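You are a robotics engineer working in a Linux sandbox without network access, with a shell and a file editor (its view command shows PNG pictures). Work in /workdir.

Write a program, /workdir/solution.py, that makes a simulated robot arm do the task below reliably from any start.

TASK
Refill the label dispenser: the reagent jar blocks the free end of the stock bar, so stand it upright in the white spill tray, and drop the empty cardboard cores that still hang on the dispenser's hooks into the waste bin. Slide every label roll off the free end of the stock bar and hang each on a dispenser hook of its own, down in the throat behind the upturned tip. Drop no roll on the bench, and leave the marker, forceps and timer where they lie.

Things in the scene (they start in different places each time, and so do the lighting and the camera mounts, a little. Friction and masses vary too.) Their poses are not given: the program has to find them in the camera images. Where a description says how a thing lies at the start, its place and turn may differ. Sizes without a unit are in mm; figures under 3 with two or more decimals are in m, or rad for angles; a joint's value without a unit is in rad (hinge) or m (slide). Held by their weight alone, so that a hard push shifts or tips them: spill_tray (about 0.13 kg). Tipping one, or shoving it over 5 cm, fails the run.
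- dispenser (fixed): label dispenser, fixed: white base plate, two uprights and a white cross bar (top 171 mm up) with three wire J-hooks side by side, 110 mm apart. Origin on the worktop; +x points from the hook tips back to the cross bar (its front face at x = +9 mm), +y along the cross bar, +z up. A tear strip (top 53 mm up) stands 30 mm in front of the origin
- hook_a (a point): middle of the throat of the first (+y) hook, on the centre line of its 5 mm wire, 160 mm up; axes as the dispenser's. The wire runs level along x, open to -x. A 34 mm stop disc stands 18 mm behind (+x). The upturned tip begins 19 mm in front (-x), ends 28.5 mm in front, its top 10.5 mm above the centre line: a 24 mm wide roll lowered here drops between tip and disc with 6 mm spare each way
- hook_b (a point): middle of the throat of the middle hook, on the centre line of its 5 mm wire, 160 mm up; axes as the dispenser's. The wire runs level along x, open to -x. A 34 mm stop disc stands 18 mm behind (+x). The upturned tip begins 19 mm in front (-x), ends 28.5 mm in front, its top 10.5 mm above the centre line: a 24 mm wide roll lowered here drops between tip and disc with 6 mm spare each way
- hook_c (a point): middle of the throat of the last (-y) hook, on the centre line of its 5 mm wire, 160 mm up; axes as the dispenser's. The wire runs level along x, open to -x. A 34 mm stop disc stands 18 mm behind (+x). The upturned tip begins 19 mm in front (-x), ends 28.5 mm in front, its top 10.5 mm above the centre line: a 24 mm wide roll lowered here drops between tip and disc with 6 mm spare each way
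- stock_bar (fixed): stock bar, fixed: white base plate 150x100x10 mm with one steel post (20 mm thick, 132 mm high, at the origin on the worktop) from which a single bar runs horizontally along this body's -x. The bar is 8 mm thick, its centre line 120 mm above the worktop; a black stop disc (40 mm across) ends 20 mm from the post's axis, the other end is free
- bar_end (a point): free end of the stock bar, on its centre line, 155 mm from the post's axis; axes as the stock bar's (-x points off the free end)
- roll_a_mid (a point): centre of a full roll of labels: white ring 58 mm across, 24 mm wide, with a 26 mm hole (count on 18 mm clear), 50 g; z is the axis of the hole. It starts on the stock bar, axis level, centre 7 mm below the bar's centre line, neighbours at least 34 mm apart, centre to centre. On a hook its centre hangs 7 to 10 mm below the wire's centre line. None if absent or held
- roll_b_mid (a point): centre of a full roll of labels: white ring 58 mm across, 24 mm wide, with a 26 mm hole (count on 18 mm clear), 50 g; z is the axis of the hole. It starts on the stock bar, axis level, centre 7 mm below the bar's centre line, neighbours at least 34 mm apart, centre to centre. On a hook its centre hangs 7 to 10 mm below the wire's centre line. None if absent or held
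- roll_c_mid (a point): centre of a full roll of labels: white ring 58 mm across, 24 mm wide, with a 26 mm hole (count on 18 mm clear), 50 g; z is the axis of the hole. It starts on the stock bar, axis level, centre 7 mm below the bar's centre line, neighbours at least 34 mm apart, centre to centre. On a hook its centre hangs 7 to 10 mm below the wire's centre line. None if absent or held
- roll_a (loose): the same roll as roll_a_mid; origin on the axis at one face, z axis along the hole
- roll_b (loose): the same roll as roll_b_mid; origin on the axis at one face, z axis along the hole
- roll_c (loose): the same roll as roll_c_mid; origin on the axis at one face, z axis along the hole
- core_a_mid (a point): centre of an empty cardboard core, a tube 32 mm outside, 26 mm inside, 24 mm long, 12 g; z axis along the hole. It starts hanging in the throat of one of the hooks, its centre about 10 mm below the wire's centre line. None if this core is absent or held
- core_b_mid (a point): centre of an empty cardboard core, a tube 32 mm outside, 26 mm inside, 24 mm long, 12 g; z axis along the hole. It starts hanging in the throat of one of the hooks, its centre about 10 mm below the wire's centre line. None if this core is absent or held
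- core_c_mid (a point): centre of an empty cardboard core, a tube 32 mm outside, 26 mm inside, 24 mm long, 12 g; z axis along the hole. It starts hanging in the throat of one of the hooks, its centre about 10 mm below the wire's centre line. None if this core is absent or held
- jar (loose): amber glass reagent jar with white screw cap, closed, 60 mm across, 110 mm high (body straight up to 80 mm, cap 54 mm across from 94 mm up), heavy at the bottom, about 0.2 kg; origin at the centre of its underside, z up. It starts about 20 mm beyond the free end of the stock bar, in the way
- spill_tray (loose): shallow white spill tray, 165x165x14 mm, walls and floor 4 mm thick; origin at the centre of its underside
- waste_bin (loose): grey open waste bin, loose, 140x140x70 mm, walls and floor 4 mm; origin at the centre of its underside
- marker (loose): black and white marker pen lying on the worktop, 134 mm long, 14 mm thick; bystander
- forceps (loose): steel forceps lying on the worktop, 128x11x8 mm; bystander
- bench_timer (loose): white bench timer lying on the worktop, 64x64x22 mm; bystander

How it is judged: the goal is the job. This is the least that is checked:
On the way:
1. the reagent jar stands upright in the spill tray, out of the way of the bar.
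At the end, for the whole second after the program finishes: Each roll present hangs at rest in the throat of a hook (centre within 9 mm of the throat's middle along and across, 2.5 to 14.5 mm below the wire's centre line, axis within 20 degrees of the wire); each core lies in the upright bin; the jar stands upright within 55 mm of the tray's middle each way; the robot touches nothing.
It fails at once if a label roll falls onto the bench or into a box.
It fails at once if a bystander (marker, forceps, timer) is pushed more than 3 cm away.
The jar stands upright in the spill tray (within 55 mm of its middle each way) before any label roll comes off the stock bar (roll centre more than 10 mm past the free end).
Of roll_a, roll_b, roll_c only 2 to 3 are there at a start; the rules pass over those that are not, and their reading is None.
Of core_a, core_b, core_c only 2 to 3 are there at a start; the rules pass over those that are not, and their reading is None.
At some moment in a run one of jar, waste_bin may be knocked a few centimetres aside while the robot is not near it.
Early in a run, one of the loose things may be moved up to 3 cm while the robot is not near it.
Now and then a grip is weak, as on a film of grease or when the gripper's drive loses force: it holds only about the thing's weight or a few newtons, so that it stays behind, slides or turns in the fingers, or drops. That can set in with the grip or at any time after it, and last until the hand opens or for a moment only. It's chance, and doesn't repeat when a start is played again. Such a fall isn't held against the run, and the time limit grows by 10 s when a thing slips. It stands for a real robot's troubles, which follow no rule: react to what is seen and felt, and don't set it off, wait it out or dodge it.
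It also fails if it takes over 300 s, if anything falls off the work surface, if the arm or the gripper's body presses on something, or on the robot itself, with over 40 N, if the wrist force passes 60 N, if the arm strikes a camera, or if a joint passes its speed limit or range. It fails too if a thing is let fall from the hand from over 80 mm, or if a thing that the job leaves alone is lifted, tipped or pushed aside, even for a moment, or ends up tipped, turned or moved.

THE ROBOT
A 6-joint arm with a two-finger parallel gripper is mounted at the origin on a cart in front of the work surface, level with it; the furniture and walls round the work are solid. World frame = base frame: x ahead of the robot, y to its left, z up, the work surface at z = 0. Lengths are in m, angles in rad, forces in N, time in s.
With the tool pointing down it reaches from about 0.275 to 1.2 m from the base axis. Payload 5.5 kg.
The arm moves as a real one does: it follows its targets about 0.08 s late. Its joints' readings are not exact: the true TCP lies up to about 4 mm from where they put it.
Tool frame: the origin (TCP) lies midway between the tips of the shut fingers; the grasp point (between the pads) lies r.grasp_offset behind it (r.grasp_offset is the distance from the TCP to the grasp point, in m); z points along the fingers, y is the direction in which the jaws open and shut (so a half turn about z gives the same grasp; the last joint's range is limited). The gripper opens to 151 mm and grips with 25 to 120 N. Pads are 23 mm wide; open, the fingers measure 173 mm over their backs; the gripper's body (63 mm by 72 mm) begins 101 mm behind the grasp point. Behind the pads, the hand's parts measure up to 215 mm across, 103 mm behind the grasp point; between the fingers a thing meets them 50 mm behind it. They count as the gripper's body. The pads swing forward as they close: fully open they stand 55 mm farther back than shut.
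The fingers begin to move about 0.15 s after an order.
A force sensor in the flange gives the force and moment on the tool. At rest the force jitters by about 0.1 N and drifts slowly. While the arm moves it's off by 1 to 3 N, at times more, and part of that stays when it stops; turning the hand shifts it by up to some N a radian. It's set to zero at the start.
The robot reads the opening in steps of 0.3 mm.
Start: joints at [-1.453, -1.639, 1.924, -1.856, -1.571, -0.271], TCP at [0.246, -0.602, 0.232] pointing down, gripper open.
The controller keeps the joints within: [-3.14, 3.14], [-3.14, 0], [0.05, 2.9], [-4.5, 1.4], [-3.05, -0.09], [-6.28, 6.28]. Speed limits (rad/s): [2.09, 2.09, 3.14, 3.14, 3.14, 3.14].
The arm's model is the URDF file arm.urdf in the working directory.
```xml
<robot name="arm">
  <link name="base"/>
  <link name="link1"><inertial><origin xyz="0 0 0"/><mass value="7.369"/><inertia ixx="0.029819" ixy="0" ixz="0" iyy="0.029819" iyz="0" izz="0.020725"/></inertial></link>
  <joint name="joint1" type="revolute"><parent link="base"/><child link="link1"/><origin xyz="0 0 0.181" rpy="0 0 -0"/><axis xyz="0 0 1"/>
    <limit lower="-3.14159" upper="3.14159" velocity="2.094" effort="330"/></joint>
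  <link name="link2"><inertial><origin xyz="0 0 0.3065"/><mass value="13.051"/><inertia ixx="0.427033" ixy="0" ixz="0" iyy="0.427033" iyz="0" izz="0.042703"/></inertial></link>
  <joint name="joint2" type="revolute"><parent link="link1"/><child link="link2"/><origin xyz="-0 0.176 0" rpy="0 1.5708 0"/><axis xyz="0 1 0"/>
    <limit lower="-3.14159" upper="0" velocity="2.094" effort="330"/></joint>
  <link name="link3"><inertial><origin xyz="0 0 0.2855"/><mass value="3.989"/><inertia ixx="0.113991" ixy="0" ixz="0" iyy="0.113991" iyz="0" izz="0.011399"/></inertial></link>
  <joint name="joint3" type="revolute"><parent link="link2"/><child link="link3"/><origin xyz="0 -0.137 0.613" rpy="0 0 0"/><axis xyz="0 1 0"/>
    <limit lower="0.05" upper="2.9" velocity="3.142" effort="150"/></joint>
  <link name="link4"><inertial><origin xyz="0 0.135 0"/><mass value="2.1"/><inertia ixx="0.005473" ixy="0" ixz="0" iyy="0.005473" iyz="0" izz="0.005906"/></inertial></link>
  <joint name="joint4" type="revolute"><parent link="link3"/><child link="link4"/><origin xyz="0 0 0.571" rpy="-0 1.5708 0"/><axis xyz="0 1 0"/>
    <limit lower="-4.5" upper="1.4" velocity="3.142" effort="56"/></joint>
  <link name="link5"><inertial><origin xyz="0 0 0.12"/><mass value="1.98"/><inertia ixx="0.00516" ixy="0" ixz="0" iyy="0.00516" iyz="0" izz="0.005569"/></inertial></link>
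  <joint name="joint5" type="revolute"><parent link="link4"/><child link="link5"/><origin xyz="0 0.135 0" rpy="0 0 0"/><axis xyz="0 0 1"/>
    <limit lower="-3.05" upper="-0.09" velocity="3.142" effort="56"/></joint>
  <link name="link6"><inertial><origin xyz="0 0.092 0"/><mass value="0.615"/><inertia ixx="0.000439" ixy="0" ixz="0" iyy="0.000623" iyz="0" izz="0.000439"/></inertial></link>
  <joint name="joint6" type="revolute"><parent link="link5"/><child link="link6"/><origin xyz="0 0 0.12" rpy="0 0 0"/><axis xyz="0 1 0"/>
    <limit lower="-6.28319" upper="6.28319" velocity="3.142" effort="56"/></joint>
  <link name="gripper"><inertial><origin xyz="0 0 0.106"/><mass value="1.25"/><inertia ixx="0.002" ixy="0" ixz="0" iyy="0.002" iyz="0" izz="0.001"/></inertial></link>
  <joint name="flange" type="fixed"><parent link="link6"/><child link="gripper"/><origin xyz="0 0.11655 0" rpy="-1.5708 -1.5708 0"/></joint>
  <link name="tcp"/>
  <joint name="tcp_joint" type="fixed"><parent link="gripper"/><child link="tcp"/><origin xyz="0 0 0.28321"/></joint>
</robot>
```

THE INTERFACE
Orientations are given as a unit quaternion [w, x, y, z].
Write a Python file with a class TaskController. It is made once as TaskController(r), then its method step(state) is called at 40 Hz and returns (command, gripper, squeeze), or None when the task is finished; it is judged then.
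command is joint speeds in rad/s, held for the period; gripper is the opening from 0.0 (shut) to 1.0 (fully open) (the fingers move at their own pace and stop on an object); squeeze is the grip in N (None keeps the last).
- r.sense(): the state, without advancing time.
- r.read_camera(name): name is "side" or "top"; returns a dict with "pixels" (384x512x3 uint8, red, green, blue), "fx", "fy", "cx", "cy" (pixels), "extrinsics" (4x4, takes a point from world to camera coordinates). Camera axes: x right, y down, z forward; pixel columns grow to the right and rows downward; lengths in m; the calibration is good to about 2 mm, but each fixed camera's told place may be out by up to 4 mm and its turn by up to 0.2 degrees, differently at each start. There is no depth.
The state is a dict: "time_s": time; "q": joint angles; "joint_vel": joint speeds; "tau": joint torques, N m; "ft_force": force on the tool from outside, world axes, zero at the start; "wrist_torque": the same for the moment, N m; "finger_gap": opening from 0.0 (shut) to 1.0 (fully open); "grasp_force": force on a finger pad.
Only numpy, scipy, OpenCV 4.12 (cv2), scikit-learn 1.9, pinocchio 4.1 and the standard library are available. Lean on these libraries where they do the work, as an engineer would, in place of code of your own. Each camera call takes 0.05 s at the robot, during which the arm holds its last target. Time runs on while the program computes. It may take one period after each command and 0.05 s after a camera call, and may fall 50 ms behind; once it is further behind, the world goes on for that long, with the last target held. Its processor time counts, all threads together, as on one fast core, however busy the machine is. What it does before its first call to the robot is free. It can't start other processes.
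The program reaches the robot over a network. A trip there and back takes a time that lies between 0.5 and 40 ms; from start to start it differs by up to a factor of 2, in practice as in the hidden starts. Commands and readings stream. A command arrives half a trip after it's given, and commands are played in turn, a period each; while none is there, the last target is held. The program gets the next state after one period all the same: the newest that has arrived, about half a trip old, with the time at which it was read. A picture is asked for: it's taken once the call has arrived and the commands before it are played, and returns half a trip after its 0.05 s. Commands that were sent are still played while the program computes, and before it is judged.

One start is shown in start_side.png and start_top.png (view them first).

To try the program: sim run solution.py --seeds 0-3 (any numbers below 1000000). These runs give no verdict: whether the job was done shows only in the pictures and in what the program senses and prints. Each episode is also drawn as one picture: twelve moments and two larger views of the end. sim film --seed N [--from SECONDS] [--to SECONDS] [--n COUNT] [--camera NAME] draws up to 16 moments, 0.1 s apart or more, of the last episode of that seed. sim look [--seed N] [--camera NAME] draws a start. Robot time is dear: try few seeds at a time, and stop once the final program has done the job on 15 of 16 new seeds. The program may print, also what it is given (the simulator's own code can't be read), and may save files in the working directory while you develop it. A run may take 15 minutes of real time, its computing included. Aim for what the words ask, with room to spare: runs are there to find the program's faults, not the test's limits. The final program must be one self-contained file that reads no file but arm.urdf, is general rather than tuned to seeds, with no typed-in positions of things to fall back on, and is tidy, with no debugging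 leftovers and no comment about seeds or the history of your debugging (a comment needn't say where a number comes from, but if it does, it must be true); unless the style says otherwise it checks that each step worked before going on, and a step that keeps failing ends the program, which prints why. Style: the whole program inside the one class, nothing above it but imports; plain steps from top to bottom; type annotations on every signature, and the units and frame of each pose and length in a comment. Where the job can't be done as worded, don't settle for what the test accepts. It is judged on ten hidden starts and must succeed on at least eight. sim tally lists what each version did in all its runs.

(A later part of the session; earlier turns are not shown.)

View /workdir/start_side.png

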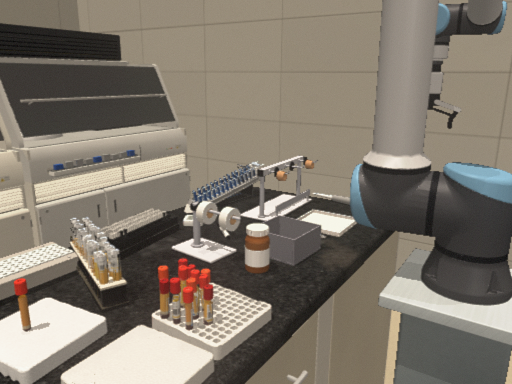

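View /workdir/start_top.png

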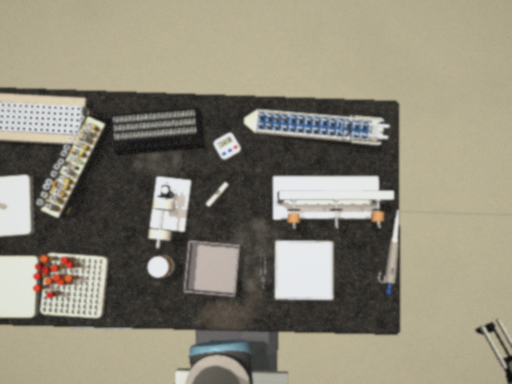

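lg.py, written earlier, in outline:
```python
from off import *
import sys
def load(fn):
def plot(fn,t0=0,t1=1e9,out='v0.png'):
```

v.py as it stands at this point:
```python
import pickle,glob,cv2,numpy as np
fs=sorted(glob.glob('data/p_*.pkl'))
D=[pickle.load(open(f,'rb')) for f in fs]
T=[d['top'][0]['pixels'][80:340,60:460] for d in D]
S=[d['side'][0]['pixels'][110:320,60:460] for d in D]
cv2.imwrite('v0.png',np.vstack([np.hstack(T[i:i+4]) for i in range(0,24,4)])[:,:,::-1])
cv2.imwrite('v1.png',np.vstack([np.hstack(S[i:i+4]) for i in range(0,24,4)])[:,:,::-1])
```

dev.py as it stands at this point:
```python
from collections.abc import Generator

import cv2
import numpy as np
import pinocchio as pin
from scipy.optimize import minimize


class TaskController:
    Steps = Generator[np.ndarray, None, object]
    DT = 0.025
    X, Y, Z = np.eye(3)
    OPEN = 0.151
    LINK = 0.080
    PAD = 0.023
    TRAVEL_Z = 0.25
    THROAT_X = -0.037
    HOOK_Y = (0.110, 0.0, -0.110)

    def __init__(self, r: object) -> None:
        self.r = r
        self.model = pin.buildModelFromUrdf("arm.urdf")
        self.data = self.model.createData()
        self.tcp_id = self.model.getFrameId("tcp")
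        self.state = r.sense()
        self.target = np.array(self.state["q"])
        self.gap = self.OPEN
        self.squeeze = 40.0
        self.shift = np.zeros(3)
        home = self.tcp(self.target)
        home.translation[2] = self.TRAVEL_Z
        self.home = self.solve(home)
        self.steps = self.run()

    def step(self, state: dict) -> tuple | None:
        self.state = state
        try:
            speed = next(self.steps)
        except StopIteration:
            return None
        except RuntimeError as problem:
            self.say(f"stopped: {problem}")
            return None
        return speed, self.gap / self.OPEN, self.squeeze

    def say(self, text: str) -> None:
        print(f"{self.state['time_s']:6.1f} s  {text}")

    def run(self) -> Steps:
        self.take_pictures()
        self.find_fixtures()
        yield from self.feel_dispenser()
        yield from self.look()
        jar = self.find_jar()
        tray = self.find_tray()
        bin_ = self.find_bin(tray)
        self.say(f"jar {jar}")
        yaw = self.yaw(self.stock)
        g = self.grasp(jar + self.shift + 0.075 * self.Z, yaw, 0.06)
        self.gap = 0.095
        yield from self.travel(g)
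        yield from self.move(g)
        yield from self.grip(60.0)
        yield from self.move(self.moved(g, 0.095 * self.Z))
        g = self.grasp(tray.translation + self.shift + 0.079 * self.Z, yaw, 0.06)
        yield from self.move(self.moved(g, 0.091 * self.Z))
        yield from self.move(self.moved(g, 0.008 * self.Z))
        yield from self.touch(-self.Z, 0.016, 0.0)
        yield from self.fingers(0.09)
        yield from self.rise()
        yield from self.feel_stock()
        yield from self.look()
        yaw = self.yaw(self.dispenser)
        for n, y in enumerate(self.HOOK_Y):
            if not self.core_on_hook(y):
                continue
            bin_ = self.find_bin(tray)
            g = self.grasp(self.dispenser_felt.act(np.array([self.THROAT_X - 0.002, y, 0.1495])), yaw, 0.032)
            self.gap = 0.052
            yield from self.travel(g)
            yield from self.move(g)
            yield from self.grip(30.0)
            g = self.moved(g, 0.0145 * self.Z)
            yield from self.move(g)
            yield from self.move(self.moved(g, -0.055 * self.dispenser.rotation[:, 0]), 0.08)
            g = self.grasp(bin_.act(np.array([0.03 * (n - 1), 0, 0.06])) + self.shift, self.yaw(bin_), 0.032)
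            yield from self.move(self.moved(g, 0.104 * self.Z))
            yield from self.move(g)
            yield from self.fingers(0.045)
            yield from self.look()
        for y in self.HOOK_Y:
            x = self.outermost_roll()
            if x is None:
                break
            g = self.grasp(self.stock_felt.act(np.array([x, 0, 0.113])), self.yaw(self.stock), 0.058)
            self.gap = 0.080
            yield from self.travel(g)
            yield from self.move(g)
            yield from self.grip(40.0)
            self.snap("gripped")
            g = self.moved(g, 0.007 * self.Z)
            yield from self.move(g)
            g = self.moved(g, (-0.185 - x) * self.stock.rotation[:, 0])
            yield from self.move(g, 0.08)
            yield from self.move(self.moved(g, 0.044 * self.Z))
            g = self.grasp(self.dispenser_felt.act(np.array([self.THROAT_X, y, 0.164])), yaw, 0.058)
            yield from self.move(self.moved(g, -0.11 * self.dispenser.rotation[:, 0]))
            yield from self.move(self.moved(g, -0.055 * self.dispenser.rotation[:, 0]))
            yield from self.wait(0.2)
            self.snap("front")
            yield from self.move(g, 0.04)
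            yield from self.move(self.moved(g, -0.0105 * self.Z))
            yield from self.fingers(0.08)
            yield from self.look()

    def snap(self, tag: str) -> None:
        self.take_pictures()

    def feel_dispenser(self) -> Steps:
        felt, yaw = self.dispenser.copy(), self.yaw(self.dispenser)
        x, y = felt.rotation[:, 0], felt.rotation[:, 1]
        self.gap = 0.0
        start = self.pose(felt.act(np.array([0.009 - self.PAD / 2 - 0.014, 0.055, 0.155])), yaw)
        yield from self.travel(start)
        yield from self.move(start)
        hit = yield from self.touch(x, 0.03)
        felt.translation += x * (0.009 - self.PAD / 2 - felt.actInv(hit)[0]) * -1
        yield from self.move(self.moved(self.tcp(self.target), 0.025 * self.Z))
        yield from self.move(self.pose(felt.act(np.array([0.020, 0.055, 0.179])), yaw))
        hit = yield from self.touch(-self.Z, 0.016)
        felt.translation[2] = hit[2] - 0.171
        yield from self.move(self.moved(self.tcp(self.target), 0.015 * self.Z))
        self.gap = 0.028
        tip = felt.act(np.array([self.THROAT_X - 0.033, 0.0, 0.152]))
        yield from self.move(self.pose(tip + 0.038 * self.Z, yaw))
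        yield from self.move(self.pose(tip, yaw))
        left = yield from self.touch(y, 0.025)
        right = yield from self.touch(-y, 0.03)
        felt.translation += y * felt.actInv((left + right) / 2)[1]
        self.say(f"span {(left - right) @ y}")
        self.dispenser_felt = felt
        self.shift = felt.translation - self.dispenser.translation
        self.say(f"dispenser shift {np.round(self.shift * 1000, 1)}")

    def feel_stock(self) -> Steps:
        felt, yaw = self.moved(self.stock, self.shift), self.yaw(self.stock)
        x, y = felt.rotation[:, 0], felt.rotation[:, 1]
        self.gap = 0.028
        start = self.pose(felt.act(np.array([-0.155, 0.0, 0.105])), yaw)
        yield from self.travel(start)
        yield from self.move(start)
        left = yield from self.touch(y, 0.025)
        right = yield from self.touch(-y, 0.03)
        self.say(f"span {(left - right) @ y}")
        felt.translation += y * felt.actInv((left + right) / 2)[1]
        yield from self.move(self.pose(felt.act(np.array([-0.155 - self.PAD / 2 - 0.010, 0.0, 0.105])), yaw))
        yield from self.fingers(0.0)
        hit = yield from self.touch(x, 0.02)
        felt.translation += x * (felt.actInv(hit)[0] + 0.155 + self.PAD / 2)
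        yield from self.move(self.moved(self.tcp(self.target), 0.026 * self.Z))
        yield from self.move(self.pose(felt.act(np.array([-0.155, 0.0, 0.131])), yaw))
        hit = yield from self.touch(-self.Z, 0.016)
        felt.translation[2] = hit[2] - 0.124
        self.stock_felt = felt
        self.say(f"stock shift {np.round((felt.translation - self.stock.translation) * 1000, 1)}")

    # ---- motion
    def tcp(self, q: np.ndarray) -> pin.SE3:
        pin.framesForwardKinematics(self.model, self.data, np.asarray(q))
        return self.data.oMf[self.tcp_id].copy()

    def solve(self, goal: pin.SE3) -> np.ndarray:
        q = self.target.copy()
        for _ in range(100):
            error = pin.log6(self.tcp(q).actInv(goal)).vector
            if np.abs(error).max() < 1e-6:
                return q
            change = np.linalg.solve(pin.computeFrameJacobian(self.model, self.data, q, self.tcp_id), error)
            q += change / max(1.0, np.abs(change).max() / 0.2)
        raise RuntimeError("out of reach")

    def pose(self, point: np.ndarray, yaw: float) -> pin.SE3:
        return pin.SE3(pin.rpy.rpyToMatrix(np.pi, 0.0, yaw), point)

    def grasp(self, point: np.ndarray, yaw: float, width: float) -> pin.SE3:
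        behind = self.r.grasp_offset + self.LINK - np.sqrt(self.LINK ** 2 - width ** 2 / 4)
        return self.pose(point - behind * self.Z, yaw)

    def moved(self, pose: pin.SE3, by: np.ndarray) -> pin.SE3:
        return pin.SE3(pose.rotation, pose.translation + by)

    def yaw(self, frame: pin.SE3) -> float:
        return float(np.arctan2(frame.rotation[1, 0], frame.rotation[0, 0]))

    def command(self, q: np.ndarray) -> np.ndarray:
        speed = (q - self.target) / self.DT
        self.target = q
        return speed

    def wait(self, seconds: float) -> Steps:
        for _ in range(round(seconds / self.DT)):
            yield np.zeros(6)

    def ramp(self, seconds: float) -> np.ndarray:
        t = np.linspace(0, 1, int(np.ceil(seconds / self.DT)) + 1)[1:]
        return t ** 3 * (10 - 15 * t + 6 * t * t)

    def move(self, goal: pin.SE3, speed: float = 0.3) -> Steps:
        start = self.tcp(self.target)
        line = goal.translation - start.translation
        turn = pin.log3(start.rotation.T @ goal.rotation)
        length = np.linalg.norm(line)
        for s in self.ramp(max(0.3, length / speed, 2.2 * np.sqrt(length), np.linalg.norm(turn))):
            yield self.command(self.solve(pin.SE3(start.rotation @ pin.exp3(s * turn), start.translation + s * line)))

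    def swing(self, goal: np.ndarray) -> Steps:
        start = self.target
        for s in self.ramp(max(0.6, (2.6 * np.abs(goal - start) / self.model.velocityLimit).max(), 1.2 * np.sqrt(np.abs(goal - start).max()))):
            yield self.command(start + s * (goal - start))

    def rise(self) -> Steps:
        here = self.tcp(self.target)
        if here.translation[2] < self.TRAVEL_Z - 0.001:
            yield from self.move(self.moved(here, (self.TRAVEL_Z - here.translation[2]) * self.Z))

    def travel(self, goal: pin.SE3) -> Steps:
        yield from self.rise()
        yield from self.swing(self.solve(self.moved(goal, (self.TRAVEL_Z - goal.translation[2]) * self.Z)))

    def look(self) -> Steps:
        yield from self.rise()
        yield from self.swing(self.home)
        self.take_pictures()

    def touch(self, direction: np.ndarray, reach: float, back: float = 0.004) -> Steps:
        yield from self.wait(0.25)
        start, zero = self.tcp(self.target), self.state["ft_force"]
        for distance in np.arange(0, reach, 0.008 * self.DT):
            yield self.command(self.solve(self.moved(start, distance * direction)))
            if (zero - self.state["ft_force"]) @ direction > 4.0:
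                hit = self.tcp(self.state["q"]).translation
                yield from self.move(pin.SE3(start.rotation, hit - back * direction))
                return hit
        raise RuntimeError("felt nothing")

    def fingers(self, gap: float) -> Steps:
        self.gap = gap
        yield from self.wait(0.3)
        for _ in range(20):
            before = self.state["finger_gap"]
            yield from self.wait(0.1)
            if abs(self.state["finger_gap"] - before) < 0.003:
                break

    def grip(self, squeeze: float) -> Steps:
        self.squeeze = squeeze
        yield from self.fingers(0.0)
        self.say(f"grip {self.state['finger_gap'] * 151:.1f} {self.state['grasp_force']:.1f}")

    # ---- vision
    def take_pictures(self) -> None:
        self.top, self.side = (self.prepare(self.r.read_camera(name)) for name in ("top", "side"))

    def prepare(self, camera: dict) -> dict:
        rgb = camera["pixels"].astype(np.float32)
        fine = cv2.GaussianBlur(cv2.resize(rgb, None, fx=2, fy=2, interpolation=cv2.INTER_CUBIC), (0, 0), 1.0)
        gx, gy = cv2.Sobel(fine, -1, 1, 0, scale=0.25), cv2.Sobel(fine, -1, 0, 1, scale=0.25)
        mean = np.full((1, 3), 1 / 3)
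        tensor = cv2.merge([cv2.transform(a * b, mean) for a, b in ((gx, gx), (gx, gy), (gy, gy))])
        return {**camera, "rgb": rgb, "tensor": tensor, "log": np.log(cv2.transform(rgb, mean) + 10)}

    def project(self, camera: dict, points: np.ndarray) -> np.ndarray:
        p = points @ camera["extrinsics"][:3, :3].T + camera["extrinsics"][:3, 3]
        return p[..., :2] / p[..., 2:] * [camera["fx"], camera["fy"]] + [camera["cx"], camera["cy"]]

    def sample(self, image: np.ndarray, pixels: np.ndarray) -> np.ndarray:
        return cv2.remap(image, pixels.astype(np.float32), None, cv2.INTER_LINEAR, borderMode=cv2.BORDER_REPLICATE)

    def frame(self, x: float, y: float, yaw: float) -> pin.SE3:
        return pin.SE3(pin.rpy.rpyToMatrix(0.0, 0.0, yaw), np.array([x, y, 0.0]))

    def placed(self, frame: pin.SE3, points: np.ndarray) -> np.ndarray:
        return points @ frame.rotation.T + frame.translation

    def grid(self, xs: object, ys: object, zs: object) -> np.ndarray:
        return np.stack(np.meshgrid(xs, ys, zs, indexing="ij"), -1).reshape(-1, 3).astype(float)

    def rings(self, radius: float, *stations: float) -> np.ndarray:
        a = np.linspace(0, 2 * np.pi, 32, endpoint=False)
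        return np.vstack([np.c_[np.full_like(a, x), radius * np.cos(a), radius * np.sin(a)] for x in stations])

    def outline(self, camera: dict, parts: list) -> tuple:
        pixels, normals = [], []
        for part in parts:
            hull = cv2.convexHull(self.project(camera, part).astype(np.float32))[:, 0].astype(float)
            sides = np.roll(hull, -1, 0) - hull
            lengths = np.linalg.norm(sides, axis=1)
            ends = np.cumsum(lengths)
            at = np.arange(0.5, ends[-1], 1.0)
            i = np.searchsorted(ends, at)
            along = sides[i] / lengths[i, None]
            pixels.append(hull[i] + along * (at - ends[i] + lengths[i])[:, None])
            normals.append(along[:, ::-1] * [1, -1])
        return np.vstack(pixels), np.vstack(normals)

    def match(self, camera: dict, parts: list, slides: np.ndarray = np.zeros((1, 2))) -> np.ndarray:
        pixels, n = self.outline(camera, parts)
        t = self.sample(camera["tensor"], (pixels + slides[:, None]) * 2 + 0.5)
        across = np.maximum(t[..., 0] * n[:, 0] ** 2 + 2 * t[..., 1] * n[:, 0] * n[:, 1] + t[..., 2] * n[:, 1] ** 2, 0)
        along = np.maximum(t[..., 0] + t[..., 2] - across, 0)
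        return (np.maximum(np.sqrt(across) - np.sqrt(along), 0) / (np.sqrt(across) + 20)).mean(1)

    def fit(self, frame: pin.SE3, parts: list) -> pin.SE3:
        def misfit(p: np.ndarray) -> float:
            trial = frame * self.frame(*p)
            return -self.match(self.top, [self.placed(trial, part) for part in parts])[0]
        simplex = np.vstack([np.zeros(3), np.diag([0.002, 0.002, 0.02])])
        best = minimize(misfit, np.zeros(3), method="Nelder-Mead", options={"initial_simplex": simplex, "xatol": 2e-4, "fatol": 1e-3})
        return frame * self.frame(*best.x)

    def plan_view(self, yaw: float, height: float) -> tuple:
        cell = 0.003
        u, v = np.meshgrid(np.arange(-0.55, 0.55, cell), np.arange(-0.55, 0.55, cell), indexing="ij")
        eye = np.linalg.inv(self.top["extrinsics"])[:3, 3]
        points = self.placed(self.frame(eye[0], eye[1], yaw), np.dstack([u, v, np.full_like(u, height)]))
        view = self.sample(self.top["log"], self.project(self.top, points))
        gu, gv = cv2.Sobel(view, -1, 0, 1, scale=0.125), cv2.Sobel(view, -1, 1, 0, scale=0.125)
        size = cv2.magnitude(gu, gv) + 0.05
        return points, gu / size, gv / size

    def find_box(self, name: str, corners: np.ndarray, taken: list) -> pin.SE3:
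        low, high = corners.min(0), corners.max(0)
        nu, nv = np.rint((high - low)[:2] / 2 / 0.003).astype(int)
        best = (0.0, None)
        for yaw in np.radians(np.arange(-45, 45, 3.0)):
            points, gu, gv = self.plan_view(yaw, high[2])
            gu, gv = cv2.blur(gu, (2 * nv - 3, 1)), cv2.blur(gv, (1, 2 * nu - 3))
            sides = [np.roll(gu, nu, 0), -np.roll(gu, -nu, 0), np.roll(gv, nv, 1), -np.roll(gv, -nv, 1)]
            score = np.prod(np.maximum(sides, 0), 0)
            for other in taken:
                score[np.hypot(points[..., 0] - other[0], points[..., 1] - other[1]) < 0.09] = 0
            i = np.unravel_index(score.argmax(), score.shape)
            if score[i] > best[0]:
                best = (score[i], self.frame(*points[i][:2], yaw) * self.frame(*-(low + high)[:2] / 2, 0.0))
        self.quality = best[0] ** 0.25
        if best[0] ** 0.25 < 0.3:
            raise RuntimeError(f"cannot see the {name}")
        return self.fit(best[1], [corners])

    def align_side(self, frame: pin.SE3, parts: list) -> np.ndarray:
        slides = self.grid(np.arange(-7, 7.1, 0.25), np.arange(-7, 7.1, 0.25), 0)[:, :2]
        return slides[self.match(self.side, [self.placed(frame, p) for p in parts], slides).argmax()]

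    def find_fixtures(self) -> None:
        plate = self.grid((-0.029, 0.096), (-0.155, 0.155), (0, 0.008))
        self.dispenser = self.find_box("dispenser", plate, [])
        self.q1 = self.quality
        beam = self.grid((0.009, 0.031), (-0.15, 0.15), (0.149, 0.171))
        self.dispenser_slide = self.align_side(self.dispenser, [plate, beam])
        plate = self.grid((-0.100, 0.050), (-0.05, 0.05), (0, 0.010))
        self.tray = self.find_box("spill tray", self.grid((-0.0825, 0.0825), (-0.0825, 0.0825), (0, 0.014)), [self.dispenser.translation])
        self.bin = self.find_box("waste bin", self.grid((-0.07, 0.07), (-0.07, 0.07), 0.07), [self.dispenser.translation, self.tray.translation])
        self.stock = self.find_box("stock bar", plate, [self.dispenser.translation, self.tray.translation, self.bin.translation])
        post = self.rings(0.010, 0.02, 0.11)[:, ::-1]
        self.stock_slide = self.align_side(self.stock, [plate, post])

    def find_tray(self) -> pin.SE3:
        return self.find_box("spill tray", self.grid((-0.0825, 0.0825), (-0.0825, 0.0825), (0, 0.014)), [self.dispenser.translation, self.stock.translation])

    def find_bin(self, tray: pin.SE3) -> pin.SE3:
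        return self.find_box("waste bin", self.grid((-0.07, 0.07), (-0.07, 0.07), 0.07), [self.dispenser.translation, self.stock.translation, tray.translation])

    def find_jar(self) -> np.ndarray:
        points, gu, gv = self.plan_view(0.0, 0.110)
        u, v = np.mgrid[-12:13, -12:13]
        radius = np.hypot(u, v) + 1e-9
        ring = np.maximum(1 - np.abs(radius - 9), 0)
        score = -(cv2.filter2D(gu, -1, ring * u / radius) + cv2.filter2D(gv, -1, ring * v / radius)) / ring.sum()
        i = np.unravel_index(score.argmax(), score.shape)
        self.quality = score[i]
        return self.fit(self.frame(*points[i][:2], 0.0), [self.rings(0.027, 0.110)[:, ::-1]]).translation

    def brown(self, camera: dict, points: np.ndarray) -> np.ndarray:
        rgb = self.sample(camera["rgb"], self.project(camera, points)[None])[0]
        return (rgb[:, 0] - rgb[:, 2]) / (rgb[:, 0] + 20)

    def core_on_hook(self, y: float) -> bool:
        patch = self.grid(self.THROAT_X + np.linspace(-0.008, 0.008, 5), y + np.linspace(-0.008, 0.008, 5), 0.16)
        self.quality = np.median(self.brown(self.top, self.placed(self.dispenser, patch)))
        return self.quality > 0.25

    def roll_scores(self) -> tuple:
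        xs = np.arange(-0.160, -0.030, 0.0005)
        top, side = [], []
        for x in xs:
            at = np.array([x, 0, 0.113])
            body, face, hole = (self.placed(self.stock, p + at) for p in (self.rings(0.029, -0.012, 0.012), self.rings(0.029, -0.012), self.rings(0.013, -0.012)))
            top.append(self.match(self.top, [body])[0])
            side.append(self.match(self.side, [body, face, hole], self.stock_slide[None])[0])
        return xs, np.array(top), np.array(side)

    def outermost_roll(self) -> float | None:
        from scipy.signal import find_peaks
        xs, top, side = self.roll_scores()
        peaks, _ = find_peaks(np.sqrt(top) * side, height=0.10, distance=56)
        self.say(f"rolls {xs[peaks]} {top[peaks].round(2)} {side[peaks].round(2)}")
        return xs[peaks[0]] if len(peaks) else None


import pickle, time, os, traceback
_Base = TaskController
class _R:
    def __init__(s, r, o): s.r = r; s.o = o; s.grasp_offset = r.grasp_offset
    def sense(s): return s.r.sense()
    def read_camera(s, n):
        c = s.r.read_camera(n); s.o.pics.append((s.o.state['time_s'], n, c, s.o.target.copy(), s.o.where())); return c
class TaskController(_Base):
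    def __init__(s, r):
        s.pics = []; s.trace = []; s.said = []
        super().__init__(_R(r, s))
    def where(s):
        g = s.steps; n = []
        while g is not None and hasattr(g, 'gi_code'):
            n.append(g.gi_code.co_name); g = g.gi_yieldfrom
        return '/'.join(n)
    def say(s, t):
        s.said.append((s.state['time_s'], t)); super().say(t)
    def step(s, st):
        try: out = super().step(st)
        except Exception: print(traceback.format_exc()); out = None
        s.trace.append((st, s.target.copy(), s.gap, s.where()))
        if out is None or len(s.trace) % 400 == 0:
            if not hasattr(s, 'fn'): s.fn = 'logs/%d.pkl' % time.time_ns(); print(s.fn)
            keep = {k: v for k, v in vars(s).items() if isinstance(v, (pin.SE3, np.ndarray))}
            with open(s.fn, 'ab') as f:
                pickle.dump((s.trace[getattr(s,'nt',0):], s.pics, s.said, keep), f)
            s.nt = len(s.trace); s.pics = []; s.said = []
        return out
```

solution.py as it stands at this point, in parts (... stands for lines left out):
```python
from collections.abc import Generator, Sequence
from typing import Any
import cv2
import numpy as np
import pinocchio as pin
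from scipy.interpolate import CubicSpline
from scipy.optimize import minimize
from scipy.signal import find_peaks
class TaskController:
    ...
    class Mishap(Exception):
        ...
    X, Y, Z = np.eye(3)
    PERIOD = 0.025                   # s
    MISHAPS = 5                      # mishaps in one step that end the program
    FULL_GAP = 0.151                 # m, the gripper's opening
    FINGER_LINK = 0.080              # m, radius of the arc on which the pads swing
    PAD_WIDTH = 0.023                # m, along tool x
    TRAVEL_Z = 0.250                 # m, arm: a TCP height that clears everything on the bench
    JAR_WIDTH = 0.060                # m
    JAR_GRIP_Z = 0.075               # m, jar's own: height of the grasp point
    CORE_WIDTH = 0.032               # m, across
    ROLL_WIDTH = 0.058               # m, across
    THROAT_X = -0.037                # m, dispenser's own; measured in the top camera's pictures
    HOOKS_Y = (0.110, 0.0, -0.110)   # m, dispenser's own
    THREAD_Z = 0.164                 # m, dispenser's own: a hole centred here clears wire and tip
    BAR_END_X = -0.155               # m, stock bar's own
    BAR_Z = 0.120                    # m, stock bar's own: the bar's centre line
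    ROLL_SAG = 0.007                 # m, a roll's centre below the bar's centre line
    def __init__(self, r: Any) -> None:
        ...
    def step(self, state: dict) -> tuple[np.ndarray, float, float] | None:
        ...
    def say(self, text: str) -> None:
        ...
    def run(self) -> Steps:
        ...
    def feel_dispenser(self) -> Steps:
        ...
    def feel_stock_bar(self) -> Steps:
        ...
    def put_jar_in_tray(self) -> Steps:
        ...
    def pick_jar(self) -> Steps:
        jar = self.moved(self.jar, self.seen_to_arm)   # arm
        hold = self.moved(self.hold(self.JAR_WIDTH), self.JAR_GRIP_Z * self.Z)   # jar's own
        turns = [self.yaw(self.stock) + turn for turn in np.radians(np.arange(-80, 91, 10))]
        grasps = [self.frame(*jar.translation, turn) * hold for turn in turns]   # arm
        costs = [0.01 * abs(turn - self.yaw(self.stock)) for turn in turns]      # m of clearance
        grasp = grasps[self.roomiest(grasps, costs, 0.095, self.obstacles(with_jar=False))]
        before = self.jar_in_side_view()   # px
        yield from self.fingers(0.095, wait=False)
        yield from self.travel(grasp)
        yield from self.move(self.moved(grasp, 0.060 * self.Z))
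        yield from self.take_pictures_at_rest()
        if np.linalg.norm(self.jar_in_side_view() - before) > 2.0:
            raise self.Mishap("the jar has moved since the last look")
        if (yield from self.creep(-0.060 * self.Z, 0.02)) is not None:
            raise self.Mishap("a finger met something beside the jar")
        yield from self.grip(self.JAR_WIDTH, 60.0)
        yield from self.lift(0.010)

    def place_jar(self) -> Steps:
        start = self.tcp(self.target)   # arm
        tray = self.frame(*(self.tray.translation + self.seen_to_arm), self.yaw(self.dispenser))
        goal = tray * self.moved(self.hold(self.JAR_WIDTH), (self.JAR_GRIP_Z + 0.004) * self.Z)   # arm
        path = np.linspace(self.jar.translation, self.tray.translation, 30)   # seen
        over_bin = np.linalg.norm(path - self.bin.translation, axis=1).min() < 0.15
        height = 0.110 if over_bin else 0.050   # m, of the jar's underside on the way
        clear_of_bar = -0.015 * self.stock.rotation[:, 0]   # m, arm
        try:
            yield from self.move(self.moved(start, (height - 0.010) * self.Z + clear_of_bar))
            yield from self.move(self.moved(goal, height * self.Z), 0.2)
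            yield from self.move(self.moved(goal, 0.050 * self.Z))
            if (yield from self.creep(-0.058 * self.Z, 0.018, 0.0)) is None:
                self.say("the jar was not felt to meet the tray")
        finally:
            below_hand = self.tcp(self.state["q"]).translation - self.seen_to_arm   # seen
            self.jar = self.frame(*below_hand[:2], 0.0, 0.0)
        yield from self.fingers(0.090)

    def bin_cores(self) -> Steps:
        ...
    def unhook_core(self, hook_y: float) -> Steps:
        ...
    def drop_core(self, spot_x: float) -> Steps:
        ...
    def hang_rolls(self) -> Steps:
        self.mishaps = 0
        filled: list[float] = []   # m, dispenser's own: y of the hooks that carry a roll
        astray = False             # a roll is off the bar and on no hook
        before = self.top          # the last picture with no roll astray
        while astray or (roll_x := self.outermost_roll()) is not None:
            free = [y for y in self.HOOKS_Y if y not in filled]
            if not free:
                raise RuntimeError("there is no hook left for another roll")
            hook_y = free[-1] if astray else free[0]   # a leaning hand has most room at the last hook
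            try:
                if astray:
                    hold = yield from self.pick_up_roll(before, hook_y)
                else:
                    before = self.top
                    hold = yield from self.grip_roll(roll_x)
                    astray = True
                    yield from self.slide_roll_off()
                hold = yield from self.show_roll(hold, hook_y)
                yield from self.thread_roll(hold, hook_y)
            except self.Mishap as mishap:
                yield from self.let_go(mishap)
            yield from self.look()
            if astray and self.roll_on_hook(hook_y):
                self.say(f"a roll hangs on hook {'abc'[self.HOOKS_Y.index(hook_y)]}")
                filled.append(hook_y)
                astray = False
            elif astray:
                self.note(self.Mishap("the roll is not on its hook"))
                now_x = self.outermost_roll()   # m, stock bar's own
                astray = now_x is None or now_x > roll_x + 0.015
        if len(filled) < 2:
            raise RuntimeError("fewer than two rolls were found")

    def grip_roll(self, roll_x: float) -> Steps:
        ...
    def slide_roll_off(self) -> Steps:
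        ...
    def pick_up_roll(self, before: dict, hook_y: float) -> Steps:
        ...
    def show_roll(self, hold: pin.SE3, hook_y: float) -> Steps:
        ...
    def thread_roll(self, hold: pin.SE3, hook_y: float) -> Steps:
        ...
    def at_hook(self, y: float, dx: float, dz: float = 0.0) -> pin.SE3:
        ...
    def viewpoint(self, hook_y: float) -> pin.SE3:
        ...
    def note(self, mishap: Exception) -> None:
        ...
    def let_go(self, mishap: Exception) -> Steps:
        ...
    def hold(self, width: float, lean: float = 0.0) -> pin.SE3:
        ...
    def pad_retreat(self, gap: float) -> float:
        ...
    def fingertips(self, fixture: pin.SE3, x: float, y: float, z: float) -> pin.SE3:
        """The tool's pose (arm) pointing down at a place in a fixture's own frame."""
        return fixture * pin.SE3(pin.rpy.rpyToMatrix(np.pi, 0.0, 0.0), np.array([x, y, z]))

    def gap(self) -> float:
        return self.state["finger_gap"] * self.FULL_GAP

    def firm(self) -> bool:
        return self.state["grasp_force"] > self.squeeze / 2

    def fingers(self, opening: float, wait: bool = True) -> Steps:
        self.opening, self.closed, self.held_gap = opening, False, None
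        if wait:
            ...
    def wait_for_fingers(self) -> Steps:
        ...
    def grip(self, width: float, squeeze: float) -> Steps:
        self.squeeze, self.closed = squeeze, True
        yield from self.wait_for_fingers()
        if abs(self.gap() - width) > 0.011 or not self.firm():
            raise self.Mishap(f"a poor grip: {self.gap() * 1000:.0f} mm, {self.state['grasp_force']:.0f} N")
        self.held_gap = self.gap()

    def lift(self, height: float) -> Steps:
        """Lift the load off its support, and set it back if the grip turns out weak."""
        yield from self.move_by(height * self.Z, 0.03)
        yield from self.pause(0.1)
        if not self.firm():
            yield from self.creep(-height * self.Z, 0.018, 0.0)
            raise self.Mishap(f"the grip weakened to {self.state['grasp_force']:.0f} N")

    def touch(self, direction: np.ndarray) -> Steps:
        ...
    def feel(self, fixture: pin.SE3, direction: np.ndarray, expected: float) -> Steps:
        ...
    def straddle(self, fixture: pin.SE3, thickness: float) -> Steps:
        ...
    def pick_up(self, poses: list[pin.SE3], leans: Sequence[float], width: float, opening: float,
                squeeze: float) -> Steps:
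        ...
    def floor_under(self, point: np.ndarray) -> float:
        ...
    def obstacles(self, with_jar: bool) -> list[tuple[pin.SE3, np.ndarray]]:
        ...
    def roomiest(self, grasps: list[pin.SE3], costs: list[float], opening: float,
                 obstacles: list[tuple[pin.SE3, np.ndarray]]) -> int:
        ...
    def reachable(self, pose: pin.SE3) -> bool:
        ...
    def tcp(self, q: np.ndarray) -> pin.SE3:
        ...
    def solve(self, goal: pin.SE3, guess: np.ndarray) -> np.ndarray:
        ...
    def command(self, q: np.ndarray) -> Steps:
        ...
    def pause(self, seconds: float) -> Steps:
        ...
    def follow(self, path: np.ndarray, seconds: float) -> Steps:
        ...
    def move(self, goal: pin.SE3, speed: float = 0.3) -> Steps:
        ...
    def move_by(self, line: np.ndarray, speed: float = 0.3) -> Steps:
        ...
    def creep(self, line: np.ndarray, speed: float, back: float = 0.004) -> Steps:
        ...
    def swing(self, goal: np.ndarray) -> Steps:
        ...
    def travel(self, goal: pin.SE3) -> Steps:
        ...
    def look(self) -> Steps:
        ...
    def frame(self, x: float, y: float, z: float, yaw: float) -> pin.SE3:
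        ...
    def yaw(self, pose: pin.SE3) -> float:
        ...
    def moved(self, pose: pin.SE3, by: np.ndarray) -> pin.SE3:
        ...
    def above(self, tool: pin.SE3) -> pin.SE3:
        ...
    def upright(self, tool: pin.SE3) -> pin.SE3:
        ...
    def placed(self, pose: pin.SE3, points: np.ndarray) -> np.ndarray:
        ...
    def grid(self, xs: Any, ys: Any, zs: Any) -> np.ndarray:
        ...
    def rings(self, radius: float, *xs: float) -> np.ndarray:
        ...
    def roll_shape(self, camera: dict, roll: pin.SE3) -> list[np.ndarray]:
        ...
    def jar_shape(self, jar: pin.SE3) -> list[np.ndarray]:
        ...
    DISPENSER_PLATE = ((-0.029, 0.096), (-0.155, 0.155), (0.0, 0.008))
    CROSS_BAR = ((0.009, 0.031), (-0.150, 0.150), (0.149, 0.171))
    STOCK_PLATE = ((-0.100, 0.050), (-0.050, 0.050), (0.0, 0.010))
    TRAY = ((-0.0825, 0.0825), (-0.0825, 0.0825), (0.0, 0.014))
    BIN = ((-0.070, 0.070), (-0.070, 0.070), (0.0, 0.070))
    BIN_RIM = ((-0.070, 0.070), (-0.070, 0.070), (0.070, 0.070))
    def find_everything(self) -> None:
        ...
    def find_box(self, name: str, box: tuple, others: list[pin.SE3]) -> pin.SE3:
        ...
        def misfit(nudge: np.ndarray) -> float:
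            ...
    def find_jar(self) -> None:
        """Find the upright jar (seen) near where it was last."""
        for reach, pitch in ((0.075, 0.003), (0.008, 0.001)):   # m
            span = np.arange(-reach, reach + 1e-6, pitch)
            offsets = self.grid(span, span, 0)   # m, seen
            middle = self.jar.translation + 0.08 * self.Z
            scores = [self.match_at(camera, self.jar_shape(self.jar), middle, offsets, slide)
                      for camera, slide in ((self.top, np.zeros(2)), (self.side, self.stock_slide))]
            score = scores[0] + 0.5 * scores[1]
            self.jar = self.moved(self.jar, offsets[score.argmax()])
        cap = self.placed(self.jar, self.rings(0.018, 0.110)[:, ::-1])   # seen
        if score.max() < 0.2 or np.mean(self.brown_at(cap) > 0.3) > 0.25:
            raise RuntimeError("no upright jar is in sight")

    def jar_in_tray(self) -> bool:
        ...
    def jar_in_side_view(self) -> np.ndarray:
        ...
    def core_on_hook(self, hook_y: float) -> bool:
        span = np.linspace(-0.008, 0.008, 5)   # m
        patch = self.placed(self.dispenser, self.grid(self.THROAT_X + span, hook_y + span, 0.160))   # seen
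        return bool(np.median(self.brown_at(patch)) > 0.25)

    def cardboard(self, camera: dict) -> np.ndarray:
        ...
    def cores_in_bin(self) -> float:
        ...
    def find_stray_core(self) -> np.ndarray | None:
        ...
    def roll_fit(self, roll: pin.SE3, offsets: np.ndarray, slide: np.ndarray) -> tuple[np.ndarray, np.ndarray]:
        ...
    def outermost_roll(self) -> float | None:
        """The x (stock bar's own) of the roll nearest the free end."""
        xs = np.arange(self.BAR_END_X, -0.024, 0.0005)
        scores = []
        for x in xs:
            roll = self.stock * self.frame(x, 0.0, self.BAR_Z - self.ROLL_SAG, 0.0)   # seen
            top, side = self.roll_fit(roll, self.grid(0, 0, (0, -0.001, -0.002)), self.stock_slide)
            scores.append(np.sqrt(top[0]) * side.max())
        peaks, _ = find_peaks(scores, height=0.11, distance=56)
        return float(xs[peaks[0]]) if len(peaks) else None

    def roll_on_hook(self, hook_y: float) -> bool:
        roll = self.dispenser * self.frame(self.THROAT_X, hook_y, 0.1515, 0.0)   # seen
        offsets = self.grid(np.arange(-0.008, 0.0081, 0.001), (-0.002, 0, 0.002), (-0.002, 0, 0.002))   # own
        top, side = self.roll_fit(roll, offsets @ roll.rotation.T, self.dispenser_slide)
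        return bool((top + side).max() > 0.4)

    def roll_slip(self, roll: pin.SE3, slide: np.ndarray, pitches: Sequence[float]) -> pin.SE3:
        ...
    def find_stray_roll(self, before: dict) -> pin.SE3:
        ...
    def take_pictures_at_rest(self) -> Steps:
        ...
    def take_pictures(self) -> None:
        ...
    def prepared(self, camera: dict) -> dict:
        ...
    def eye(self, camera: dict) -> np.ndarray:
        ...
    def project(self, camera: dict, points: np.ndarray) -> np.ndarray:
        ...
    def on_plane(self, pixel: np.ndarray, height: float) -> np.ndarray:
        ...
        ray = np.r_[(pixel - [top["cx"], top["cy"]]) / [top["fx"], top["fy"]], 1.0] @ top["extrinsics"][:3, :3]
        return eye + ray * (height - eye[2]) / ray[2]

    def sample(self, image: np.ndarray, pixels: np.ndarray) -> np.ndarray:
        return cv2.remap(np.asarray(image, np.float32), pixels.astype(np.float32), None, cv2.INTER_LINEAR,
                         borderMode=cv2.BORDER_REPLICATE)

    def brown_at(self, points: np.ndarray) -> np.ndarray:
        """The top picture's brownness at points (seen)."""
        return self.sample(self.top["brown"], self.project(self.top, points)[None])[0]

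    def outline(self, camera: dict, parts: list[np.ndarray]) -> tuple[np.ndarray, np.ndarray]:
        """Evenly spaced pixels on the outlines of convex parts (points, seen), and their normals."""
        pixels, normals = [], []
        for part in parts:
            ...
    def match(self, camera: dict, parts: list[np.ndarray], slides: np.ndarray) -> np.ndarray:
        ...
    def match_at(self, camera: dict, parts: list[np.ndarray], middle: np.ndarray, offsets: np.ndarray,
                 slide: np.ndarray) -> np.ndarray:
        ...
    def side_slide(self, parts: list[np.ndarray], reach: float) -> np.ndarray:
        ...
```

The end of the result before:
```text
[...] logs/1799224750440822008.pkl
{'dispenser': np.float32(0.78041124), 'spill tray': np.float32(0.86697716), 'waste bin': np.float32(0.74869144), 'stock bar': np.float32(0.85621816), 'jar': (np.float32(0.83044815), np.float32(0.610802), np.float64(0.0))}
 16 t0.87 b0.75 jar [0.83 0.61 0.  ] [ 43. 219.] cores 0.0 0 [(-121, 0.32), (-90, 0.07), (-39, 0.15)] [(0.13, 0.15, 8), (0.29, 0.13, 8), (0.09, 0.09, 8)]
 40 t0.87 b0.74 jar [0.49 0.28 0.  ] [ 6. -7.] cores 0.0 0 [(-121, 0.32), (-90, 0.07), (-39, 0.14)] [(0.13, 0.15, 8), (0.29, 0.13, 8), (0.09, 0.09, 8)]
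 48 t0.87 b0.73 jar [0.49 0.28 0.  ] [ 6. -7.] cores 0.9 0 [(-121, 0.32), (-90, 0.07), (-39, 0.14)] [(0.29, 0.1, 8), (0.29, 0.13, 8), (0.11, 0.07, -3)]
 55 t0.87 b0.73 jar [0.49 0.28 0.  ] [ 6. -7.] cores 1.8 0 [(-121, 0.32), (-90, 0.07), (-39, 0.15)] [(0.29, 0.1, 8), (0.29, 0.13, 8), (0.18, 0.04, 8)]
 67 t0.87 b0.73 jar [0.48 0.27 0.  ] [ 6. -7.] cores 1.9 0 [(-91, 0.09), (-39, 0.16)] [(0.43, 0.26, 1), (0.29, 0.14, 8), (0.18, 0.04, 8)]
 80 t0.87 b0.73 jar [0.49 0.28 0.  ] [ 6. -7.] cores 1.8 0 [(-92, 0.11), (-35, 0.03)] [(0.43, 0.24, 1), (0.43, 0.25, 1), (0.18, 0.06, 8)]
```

```bash
cd /workdir; cat > o5.py <<'E'
from lg import *
def rep(c,tag):
    xs=np.arange(-.155,-.024,.0005);S=[];B=[];Sd=[]
    for x in xs:
        roll=c.stock*c.frame(x,0,.113,0);top,side=c.roll_fit(roll,c.grid(0,0,(0,-.001,-.002)),c.stock_slide);S.append(np.sqrt(top[0])*side.max());Sd.append(side.max())
        f=lambda P:c.sample(c.side['brown'],(c.project(c.side,c.placed(roll,P))+c.stock_slide)[None]).mean()
        B.append(f(c.grid(-.012,(-.005,0,.005),(-.003,-.006,-.009)))-f(c.rings(.021,-.012)))
    S=np.array(S);B=np.array(B);p,_=find_peaks(S,height=.04,distance=56)
    print(tag,round(np.degrees(c.yaw(c.stock))),[(round(xs[k]*1e3),round(float(S[k]),2),round(float(B[k]),2)) for k in p])
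for i,f in enumerate(sorted(glob.glob('data/p_*.pkl'))):
    c=T(R(pickle.load(open(f,'rb'))));c.find_everything();rep(c,i)
for f in sorted(glob.glob('logs/*')):
    tr,pics,said,keep=load(f)
    c=T(R({n:[cam] for t,n,cam,q,w in pics[:2]}));c.find_everything()
    for a,b in zip(pics[2::2],pics[3::2]):
        if abs(a[3][0]+1.45)>.05 or a[0]<66: continue
        c.top,c.side=c.prepared(a[2]),c.prepared(b[2]);rep(c,'log %d'%a[0])
E
python o5.py
```

```text
0 -3 [(-117, 0.31, 0.3), (-43, 0.19, 0.3)]
1 1 [(-121, 0.34, 0.29), (-92, 0.08, 0.03), (-40, 0.23, 0.29)]
2 -1 [(-115, 0.05, -0.0), (-77, 0.15, 0.29), (-35, 0.15, 0.03)]
3 15 [(-119, 0.24, 0.3), (-82, 0.21, 0.14)]
4 6 [(-118, 0.22, 0.29), (-78, 0.1, 0.13), (-41, 0.13, 0.06)]
5 -12 [(-110, 0.04, -0.01), (-76, 0.23, 0.33), (-39, 0.13, 0.01)]
6 0 [(-77, 0.18, 0.27), (-36, 0.19, 0.03)]
7 16 [(-118, 0.19, 0.27), (-71, 0.05, 0.01), (-42, 0.21, 0.29)]
8 24 [(-119, 0.22, 0.17), (-79, 0.15, 0.19), (-38, 0.21, 0.19)]
9 -15 [(-120, 0.32, 0.21), (-90, 0.07, 0.0), (-39, 0.15, 0.21)]
10 -20 [(-118, 0.29, 0.23), (-80, 0.11, -0.01), (-33, 0.04, -0.01)]
11 -10 [(-119, 0.27, 0.33), (-83, 0.12, 0.02), (-36, 0.15, 0.03)]
12 -14 [(-109, 0.07, -0.02), (-77, 0.16, 0.28), (-36, 0.13, 0.02)]
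13 -1 [(-119, 0.29, 0.3), (-78, 0.14, 0.04), (-37, 0.16, 0.02)]
14 8 [(-146, 0.04, -0.01), (-117, 0.27, 0.29), (-77, 0.16, 0.16), (-26, 0.05, -0.16)]
15 -10 [(-122, 0.3, 0.29), (-84, 0.15, 0.03), (-33, 0.04, 0.04)]
16 21 [(-121, 0.28, 0.22), (-39, 0.28, 0.25)]
17 -20 [(-120, 0.23, 0.27), (-77, 0.13, -0.0), (-39, 0.14, 0.01)]
18 19 [(-118, 0.18, 0.29), (-37, 0.26, 0.3)]
19 1 [(-120, 0.37, 0.31), (-87, 0.05, 0.02), (-38, 0.17, 0.32)]
20 0 [(-119, 0.24, 0.32), (-90, 0.07, 0.01), (-37, 0.23, 0.33)]
21 -9 [(-109, 0.05, -0.0), (-77, 0.19, 0.3), (-42, 0.14, 0.02)]
22 26 [(-119, 0.22, 0.19), (-78, 0.21, 0.21), (-40, 0.23, 0.2)]
23 5 [(-77, 0.23, 0.27), (-40, 0.18, -0.04)]
log 70 -3 [(-92, 0.06, -0.0), (-42, 0.18, 0.3)]
log 82 -3 [(-91, 0.07, 0.01), (-32, 0.04, 0.01)]
log 76 0 [(-93, 0.06, 0.02), (-36, 0.21, 0.29)]
log 89 0 [(-90, 0.05, 0.01), (-34, 0.04, 0.01)]
log 74 1 [(-90, 0.08, -0.05), (-40, 0.23, 0.28)]
log 87 1 [(-89, 0.1, -0.08), (-60, 0.05, 0.05)]
log 69 15 [(-82, 0.29, 0.29)]
log 81 15 []
log 69 0 [(-90, 0.09, -0.23), (-36, 0.21, 0.28)]
log 81 0 [(-90, 0.1, -0.22)]
log 66 6 [(-118, 0.23, 0.29), (-78, 0.1, 0.13), (-42, 0.13, 0.05)]
log 78 6 [(-80, 0.17, 0.29), (-42, 0.13, 0.05)]
log 66 -12 [(-109, 0.04, -0.02), (-76, 0.24, 0.33), (-39, 0.13, 0.01)]
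log 78 -12 [(-87, 0.04, -0.0), (-39, 0.21, 0.33)]
log 91 -12 [(-34, 0.05, -0.0)]
log 77 16 [(-93, 0.07, 0.01), (-42, 0.21, 0.28)]
log 89 16 [(-94, 0.06, 0.01)]
log 67 -15 [(-91, 0.09, -0.06), (-39, 0.16, 0.22)]
log 80 -15 [(-92, 0.11, -0.08)]
```

```bash
cd /workdir; python - <<'E'
s=open('solution.py').read()
def rep(a,b):
    global s
    assert s.count(a)==1,(s.count(a),a); s=s.replace(a,b)
rep('''        peaks, _ = find_peaks(scores, height=0.11, distance=56)
        return float(xs[peaks[0]]) if len(peaks) else None
''','''        for peak in find_peaks(scores, height=0.04, distance=56)[0]:
            face = self.stock * self.frame(xs[peak] - 0.012, 0.0, self.BAR_Z - self.ROLL_SAG, 0.0)   # seen
            hole, labels = (self.brown_at(self.side, self.placed(face, patch), self.stock_slide).mean()
                            for patch in (self.grid(0, (-0.005, 0, 0.005), (-0.003, -0.006, -0.009)), self.rings(0.021, 0)))
            if scores[peak] + (hole - labels) / 2 > 0.16:
                return float(xs[peak])
        return None
''')
rep('''    def roll_on_hook(self, hook_y: float) -> bool:
''','''    def roll_at_hook(self, hook_y: float) -> float:
        """How well the pictures match a roll hanging in the throat at hook_y (dispenser's own)."""
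''')
rep("return bool((top + side).max() > 0.4)","return float((top + side).max())")
rep("if astray and self.roll_on_hook(hook_y):","if astray and self.roll_at_hook(hook_y) > max(0.35, empty[hook_y] + 0.07):")
rep('''        while astray or''','''        empty = {y: self.roll_at_hook(y) for y in self.HOOKS_Y}
        while astray or''')
rep('''    def brown_at(self, points: np.ndarray) -> np.ndarray:
        """The top picture's brownness at points (seen)."""
        return self.sample(self.top["brown"], self.project(self.top, points)[None])[0]''','''    def brown_at(self, camera: dict, points: np.ndarray, slide: np.ndarray | float = 0.0) -> np.ndarray:
        """The picture's brownness at points (seen), slid by some px."""
        return self.sample(camera["brown"], self.project(camera, points)[None] + slide)[0]''')
rep("self.brown_at(cap)","self.brown_at(self.top, cap)")
rep("self.brown_at(patch)","self.brown_at(self.top, patch)")
rep("yield from self.lift(0.010)","yield from self.lift(0.045)")
rep("(height - 0.010) * self.Z + clear_of_bar","(height - 0.045) * self.Z + clear_of_bar")
rep('''        if not self.firm():
            yield from self.creep(-height * self.Z, 0.018, 0.0)
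            raise self.Mishap(f"the grip weakened to {self.state['grasp_force']:.0f} N")''','''        if not self.firm() or self.gap() < self.held_gap - 0.003:
            mishap = self.Mishap(f"the grip gave way: {self.grip_reading()}")
            yield from self.creep(-height * self.Z, 0.018, 0.0)
            raise mishap''')
rep('''raise self.Mishap(f"a poor grip: {self.gap() * 1000:.0f} mm, {self.state['grasp_force']:.0f} N")''','''raise self.Mishap(f"a poor grip: {self.grip_reading()}")''')
rep('''    def firm(self)''','''    def grip_reading(self) -> str:
        return f"{self.state['grasp_force']:.0f} N at a gap of {self.gap() * 1000:.0f} mm"

    def firm(self)''')
open('solution.py','w').write(s)
E
sed -i 's/        if out is None or len(s.trace) % 400 == 0:/        if out is None or len(s.trace) % 100 == 0:/' wrap.txt
mkdir -p old; mv logs/* old/; cat solution.py wrap.txt > dev.py; sim run dev.py --seeds 9-12
```

```text
seed 9: stopped at 3.65 s: the program stopped with an error, or used up its computing time (3.65 s, 1.04 s of it while the program computed)
  peaks (forces smoothed over 0.04 s; joint_speed as a share of its limit): {'wrist_N': 4.55, 'joint_speed': 0.65}
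  printed:
    Traceback (most recent call last):
      File "/workdir/dev.py", line 963, in step
        pickle.dump((s.trace[getattr(s,'nt',0):], s.pics, s.said, keep), f)
        ~~~~~~~~~~~^^^^^^^^^^^^^^^^^^^^^^^^^^^^^^^^^^^^^^^^^^^^^^^^^^^^^^^^
    _pickle.PicklingError: Can't pickle <class '__main__.Robot'>: attribute lookup Robot on __main__ failed
    logs/1799226597539163064.pkl
seed 10: stopped at 3.61 s: the program stopped with an error, or used up its computing time (3.61 s, 1.0 s of it while the program computed)
  peaks (forces smoothed over 0.04 s; joint_speed as a share of its limit): {'wrist_N': 4.75, 'joint_speed': 0.71}
  printed:
    Traceback (most recent call last):
      File "/workdir/dev.py", line 963, in step
        pickle.dump((s.trace[getattr(s,'nt',0):], s.pics, s.said, keep), f)
        ~~~~~~~~~~~^^^^^^^^^^^^^^^^^^^^^^^^^^^^^^^^^^^^^^^^^^^^^^^^^^^^^^^^
    _pickle.PicklingError: Can't pickle <class '__main__.Robot'>: attribute lookup Robot on __main__ failed
    logs/1799226596568153080.pkl
seed 11: stopped at 3.67 s: the program stopped with an error, or used up its computing time (3.67 s, 1.07 s of it while the program computed)
  peaks (forces smoothed over 0.04 s; joint_speed as a share of its limit): {'wrist_N': 4.35, 'joint_speed': 0.72}
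  printed:
    Traceback (most recent call last):
      File "/workdir/dev.py", line 963, in step
        pickle.dump((s.trace[getattr(s,'nt',0):], s.pics, s.said, keep), f)
        ~~~~~~~~~~~^^^^^^^^^^^^^^^^^^^^^^^^^^^^^^^^^^^^^^^^^^^^^^^^^^^^^^^^
    _pickle.PicklingError: Can't pickle <class '__main__.Robot'>: attribute lookup Robot on __main__ failed
    logs/1799226597147907165.pkl
seed 12: stopped at 3.90 s: the program stopped with an error, or used up its computing time (3.9 s, 1.31 s of it while the program computed)
  peaks (forces smoothed over 0.04 s; joint_speed as a share of its limit): {'wrist_N': 4.64, 'joint_speed': 0.69}
  printed:
    Traceback (most recent call last):
      File "/workdir/dev.py", line 963, in step
        pickle.dump((s.trace[getattr(s,'nt',0):], s.pics, s.said, keep), f)
        ~~~~~~~~~~~^^^^^^^^^^^^^^^^^^^^^^^^^^^^^^^^^^^^^^^^^^^^^^^^^^^^^^^^
    _pickle.PicklingError: Can't pickle <class '__main__.Robot'>: attribute lookup Robot on __main__ failed
    logs/1799226597367464372.pkl
seed 9 drawn, picture: /workdir/pics/film_37_9.png
seed 10 drawn, picture: /workdir/pics/film_37_10.png
seed 11 drawn, picture: /workdir/pics/film_37_11.png
seed 12 drawn, picture: /workdir/pics/film_37_12.png
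4 run
```

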